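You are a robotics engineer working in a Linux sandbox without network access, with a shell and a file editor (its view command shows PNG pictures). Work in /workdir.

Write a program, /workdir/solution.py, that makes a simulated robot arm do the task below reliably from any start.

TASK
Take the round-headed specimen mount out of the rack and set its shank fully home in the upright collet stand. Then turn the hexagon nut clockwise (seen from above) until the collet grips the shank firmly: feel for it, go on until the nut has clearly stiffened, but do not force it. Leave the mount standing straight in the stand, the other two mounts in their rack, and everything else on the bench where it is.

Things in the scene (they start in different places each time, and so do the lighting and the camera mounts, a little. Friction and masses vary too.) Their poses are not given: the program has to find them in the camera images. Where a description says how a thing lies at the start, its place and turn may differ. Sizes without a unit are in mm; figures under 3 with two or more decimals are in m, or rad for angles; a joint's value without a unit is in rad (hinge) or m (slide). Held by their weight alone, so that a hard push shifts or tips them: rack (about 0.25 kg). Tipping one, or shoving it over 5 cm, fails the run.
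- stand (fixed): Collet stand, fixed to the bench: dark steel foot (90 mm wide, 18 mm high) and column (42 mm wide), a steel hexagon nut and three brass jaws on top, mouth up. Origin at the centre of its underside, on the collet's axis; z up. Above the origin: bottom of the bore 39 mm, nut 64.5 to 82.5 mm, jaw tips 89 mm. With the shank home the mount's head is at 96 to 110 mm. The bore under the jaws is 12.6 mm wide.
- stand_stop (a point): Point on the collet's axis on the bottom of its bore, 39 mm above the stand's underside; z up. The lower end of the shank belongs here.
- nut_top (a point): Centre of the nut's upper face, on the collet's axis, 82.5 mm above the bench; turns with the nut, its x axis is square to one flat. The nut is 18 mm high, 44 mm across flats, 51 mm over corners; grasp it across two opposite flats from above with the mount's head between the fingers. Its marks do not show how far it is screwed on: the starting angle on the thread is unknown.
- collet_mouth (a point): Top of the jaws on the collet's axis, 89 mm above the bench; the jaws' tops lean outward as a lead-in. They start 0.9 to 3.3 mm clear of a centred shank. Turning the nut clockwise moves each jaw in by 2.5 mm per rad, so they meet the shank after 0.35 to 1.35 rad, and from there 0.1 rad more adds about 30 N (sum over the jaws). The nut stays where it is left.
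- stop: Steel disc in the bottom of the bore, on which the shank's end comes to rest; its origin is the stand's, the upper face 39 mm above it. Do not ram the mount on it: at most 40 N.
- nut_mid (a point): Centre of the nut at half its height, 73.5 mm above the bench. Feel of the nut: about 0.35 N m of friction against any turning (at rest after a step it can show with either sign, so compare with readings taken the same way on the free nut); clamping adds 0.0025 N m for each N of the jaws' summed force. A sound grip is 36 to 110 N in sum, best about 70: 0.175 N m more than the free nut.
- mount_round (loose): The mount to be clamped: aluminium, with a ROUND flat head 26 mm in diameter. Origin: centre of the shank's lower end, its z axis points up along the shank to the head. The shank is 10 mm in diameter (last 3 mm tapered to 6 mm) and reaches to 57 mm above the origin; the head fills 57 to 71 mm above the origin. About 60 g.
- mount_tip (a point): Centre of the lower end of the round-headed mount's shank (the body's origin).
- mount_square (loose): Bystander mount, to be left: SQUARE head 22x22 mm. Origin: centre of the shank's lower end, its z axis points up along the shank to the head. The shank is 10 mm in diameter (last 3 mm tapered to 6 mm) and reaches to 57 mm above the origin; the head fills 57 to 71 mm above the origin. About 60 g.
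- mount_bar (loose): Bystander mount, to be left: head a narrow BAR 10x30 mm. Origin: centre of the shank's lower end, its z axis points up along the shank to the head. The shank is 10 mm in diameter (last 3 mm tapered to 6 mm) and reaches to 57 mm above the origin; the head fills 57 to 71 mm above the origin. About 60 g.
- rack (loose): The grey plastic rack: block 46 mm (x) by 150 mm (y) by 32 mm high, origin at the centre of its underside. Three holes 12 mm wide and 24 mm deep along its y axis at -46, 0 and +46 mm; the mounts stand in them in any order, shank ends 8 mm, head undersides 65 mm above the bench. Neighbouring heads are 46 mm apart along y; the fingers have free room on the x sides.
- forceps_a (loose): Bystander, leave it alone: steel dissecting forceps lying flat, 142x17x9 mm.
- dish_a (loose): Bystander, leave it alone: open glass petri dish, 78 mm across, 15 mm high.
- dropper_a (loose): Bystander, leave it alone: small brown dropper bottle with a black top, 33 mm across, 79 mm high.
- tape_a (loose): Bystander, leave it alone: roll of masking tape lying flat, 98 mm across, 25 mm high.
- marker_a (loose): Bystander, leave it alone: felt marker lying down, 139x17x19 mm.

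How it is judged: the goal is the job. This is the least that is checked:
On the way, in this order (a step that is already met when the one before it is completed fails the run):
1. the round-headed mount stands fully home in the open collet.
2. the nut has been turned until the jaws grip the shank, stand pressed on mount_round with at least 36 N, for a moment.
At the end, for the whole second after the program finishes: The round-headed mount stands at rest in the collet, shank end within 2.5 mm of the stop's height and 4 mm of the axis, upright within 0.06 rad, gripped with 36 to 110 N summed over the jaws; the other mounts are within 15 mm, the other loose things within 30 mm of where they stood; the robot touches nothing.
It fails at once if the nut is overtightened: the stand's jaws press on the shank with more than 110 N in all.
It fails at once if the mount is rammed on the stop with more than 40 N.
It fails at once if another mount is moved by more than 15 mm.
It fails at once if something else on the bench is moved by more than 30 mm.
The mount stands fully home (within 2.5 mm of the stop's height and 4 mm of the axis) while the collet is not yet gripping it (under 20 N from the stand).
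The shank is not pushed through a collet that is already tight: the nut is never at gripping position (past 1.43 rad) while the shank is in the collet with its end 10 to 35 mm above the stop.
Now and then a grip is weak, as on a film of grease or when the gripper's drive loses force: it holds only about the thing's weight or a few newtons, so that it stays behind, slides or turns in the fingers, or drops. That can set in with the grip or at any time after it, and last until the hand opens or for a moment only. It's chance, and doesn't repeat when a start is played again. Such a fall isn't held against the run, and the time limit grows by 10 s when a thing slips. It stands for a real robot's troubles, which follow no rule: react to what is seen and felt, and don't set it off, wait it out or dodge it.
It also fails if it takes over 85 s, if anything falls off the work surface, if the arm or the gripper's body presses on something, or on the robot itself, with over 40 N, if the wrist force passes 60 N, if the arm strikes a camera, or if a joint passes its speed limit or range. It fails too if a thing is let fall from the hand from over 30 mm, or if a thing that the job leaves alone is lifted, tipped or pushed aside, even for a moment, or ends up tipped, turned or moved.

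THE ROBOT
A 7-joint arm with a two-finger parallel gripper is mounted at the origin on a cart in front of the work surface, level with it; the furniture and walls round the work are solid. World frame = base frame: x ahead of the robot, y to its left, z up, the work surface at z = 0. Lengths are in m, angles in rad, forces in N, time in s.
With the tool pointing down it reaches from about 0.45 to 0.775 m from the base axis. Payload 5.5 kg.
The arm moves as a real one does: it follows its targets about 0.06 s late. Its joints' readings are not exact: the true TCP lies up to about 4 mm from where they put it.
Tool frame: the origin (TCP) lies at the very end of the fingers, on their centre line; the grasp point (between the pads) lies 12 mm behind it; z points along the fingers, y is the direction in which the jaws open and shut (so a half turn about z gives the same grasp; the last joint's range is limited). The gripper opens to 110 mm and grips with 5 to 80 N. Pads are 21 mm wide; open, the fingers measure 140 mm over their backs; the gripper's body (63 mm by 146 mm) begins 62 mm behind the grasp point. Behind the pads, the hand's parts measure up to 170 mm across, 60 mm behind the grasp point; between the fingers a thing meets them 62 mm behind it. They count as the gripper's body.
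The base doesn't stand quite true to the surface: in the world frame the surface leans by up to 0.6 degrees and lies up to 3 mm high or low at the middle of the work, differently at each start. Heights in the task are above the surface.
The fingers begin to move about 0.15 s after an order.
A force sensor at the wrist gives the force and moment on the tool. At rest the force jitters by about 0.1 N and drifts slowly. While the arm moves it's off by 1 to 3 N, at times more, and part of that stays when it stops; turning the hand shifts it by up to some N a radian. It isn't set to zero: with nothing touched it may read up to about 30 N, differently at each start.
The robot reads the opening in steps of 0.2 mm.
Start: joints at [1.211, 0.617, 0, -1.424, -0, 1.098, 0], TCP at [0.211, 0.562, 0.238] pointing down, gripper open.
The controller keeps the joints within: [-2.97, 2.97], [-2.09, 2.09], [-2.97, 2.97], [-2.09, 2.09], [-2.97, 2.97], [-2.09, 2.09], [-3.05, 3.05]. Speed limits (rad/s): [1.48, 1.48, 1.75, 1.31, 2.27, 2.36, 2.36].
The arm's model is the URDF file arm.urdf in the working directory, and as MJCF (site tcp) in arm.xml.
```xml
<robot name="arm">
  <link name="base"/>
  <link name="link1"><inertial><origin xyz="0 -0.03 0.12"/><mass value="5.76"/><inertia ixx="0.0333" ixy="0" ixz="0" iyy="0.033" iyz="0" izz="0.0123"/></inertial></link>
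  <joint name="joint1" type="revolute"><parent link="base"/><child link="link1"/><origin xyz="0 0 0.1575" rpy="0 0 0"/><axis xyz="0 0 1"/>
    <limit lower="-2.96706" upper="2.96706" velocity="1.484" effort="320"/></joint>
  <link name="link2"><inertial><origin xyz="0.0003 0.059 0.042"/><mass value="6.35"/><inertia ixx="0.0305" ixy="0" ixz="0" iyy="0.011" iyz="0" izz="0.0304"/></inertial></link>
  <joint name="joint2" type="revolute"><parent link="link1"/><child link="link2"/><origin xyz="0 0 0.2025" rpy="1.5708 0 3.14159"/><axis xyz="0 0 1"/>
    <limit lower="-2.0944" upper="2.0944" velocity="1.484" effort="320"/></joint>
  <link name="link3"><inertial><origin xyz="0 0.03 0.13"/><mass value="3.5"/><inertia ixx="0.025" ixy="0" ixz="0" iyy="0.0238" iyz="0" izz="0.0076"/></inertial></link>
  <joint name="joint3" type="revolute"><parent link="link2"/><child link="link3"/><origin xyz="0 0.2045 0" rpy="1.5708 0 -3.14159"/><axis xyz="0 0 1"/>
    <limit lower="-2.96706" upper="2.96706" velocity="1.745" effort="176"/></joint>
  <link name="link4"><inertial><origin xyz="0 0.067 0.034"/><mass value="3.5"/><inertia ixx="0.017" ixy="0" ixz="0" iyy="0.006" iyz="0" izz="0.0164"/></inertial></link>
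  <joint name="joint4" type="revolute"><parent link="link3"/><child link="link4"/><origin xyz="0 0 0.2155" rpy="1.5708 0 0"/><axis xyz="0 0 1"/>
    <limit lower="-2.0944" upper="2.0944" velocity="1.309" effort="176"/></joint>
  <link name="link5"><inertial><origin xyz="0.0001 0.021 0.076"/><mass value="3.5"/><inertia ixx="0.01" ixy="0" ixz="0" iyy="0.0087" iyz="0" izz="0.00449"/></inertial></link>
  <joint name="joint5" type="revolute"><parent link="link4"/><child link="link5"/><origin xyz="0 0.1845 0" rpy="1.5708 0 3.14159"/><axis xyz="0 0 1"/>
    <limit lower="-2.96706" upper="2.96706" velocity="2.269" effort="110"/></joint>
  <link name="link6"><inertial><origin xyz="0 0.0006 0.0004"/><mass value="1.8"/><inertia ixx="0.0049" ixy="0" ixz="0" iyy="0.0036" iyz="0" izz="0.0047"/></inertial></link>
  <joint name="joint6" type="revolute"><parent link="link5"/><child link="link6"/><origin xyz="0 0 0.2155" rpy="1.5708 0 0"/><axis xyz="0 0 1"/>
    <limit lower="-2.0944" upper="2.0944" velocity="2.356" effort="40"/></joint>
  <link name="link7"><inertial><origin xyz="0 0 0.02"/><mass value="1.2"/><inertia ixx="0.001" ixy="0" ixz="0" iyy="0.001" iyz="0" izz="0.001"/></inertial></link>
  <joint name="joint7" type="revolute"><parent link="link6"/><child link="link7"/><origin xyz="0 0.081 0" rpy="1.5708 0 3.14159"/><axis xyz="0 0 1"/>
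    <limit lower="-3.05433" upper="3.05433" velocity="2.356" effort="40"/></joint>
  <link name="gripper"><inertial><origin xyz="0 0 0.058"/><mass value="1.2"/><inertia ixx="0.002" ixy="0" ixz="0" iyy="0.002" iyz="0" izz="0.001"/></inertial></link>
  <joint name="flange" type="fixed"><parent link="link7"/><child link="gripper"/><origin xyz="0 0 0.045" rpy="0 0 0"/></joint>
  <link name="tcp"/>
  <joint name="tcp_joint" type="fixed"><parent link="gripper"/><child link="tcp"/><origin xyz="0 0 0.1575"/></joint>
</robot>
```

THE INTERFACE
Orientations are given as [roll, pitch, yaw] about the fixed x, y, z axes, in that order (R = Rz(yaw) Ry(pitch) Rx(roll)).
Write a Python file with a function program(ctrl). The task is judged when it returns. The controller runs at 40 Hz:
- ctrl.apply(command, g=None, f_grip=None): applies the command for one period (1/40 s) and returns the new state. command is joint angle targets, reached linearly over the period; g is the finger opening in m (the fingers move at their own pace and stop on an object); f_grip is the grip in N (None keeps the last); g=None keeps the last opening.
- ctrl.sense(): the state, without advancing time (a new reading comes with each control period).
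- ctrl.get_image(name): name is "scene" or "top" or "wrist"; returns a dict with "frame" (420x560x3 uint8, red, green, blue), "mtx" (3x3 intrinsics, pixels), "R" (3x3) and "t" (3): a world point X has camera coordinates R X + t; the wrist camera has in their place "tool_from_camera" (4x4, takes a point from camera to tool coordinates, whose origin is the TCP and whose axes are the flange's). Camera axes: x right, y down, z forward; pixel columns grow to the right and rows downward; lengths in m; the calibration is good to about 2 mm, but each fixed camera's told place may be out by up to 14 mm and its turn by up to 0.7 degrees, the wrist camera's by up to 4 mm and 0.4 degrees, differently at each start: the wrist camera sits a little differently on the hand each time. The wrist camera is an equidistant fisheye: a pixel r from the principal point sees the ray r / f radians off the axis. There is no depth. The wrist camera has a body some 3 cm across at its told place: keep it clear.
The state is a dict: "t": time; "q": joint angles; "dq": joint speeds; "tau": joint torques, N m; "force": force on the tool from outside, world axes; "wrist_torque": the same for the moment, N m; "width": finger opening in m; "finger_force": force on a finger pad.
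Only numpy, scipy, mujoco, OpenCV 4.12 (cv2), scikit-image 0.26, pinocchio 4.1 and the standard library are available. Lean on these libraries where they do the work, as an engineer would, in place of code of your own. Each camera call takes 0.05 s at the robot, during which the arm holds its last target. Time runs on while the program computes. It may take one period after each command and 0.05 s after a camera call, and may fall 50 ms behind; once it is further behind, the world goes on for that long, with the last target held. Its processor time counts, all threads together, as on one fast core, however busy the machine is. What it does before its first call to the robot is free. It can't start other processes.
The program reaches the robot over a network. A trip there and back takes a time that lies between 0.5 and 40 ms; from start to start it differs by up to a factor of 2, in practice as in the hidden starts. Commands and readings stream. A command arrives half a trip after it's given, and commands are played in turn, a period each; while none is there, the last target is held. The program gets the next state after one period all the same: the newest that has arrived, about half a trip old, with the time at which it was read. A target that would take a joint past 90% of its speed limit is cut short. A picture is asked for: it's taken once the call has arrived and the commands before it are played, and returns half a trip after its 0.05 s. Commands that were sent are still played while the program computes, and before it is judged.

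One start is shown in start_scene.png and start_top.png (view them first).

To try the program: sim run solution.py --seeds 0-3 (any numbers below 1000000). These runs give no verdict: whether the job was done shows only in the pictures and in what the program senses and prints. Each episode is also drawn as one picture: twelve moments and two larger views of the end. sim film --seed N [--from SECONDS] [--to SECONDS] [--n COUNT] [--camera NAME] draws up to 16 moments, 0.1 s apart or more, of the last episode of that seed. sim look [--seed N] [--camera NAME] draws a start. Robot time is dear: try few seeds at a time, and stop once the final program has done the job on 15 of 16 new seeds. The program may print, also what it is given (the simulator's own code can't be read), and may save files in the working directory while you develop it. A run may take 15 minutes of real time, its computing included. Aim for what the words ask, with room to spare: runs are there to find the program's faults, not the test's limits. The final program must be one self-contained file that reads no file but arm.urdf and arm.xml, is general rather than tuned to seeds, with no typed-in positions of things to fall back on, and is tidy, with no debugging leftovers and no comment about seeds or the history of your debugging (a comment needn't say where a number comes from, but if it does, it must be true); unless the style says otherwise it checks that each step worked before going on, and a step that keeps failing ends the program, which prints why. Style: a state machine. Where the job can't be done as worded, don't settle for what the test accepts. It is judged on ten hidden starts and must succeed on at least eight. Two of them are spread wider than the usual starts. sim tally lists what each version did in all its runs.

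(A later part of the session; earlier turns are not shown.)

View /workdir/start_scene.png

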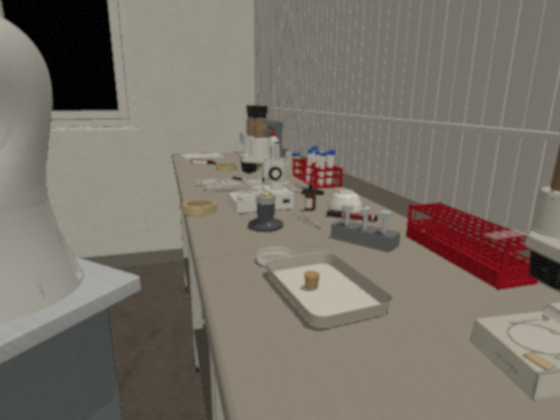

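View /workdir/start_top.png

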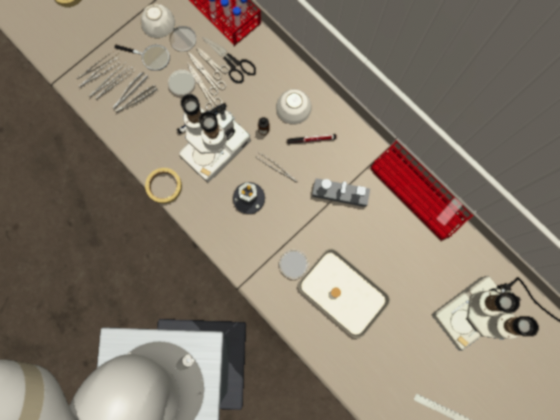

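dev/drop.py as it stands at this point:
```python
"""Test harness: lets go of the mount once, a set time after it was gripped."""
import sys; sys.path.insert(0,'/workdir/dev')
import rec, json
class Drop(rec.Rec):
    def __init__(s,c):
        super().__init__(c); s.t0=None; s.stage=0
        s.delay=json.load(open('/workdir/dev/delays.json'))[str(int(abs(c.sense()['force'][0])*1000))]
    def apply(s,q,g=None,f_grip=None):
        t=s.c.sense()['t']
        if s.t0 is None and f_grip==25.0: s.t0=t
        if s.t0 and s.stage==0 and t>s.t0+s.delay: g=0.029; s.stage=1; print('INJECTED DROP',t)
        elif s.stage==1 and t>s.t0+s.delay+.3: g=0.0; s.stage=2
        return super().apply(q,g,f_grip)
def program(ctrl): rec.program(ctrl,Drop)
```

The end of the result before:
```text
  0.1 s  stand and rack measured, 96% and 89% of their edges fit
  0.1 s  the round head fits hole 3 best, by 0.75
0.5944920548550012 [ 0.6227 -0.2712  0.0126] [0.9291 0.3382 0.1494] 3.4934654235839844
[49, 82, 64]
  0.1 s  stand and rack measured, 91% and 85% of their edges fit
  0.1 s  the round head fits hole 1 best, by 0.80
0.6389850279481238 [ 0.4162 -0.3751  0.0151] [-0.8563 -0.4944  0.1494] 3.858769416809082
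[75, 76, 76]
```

```bash
cd /workdir; echo '{"244":1.9,"5916":2.05,"2902":2.0,"4708":1.75,"3843":2.3}' > dev/delays.json; sim run dev/drop.py --seeds 8,9,10,12,13 | grep -v "measured, ..% and\|fits hole"
```

```text
seed 8: ran (24.02 s, 2.78 s of it while the program computed)
  peaks (forces smoothed over 0.04 s; joint_speed as a share of its limit): {'wrist_N': 44.63, 'joint_speed': 0.74}
  printed:
    tag 244
    INJECTED DROP 13.45
     14.4 s  looking for the mount
     19.2 s  the mount lies at [ 0.635 -0.229  0.013] 0.59
     22.7 s  stopped: the arm met an obstacle
seed 9: ran (67.13 s, 2.73 s of it while the program computed)
  peaks (forces smoothed over 0.04 s; joint_speed as a share of its limit): {'wrist_N': 10.47, 'joint_speed': 0.74}
  printed:
    tag 5916
    INJECTED DROP 12.8417
     13.8 s  looking for the mount
     18.5 s  the mount lies at [ 0.56  -0.274  0.012] 0.59
     23.4 s  fallen mount measured, 63% of its edges fit [[0.7184, -0.6878, 0.1036], [0.5132, -0.2276, 0.0047]]
     41.9 s  in the hand the mount has slid 2.0 mm and hangs 0.05 rad off
     46.7 s  the shank stopped -0.1 mm above the stop, pushed with 6.8 N
     50.2 s  mount in the collet: 87% of its edges fit, 0.3 mm above the stop, leaning 0.010 rad
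     59.2 s  nut turned 0.65 rad, 0.024 N m stiffer than its free 0.356 N m
     62.8 s  nut turned 0.80 rad, 0.156 N m stiffer than its free 0.356 N m
     65.3 s  mount in the collet: 89% of its edges fit, 0.3 mm above the stop, leaning 0.005 rad
     65.8 s  done: the mount stands clamped in the collet
seed 10: ran (36.23 s, 1.12 s of it while the program computed)
  peaks (forces smoothed over 0.04 s; joint_speed as a share of its limit): {'wrist_N': 4.75, 'joint_speed': 0.74}
  printed:
    tag 3843
    INJECTED DROP 13.1
     13.7 s  looking for the mount
     18.3 s  the mount stands in the collet
     22.5 s  mount in the collet: 78% of its edges fit, 0.2 mm above the stop, leaning 0.067 rad
     31.5 s  nut turned 0.74 rad, 0.160 N m stiffer than its free 0.361 N m
     34.5 s  mount in the collet: 82% of its edges fit, 0.0 mm above the stop, leaning 0.003 rad
     34.9 s  done: the mount stands clamped in the collet
seed 12: ran (63.28 s, 2.77 s of it while the program computed)
  peaks (forces smoothed over 0.04 s; joint_speed as a share of its limit): {'wrist_N': 11.44, 'joint_speed': 0.75}
  printed:
    tag 4708
    INJECTED DROP 13.325
     14.4 s  looking for the mount
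     19.1 s  the mount lies at [ 0.542 -0.306  0.014] 0.70
     23.7 s  fallen mount measured, 64% of its edges fit [[0.9822, -0.1363, 0.1292], [0.4784, -0.2967, 0.0074]]
     39.4 s  in the hand the mount has slid 0.9 mm and hangs 0.05 rad off
     43.4 s  the shank stopped 1.0 mm above the stop, pushed with 7.9 N
     46.9 s  mount in the collet: 82% of its edges fit, 0.9 mm above the stop, leaning 0.002 rad
     55.0 s  nut turned 0.42 rad, -0.004 N m stiffer than its free 0.353 N m
     59.0 s  nut turned 0.64 rad, 0.157 N m stiffer than its free 0.353 N m
     61.5 s  mount in the collet: 87% of its edges fit, 0.4 mm above the stop, leaning 0.002 rad
     62.0 s  done: the mount stands clamped in the collet
seed 13: ran (38.88 s, 0.89 s of it while the program computed)
  peaks (forces smoothed over 0.04 s; joint_speed as a share of its limit): {'wrist_N': 4.77, 'joint_speed': 0.74}
  printed:
    tag 2902
    INJECTED DROP 12.9083
     13.5 s  looking for the mount
     17.8 s  the mount stands in the collet
     22.0 s  mount in the collet: 72% of its edges fit, -0.0 mm above the stop, leaning 0.077 rad
     31.2 s  nut turned 0.68 rad, 0.055 N m stiffer than its free 0.356 N m
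     34.6 s  nut turned 0.80 rad, 0.158 N m stiffer than its free 0.356 N m
     37.1 s  mount in the collet: 78% of its edges fit, -0.0 mm above the stop, leaning 0.003 rad
     37.6 s  done: the mount stands clamped in the collet
seed 8 drawn, picture: /workdir/pics/film_24_8.png
seed 9 drawn, picture: /workdir/pics/film_24_9.png
seed 10 drawn, picture: /workdir/pics/film_24_10.png
seed 12 drawn, picture: /workdir/pics/film_24_12.png
seed 13 drawn, picture: /workdir/pics/film_24_13.png
5 run
```

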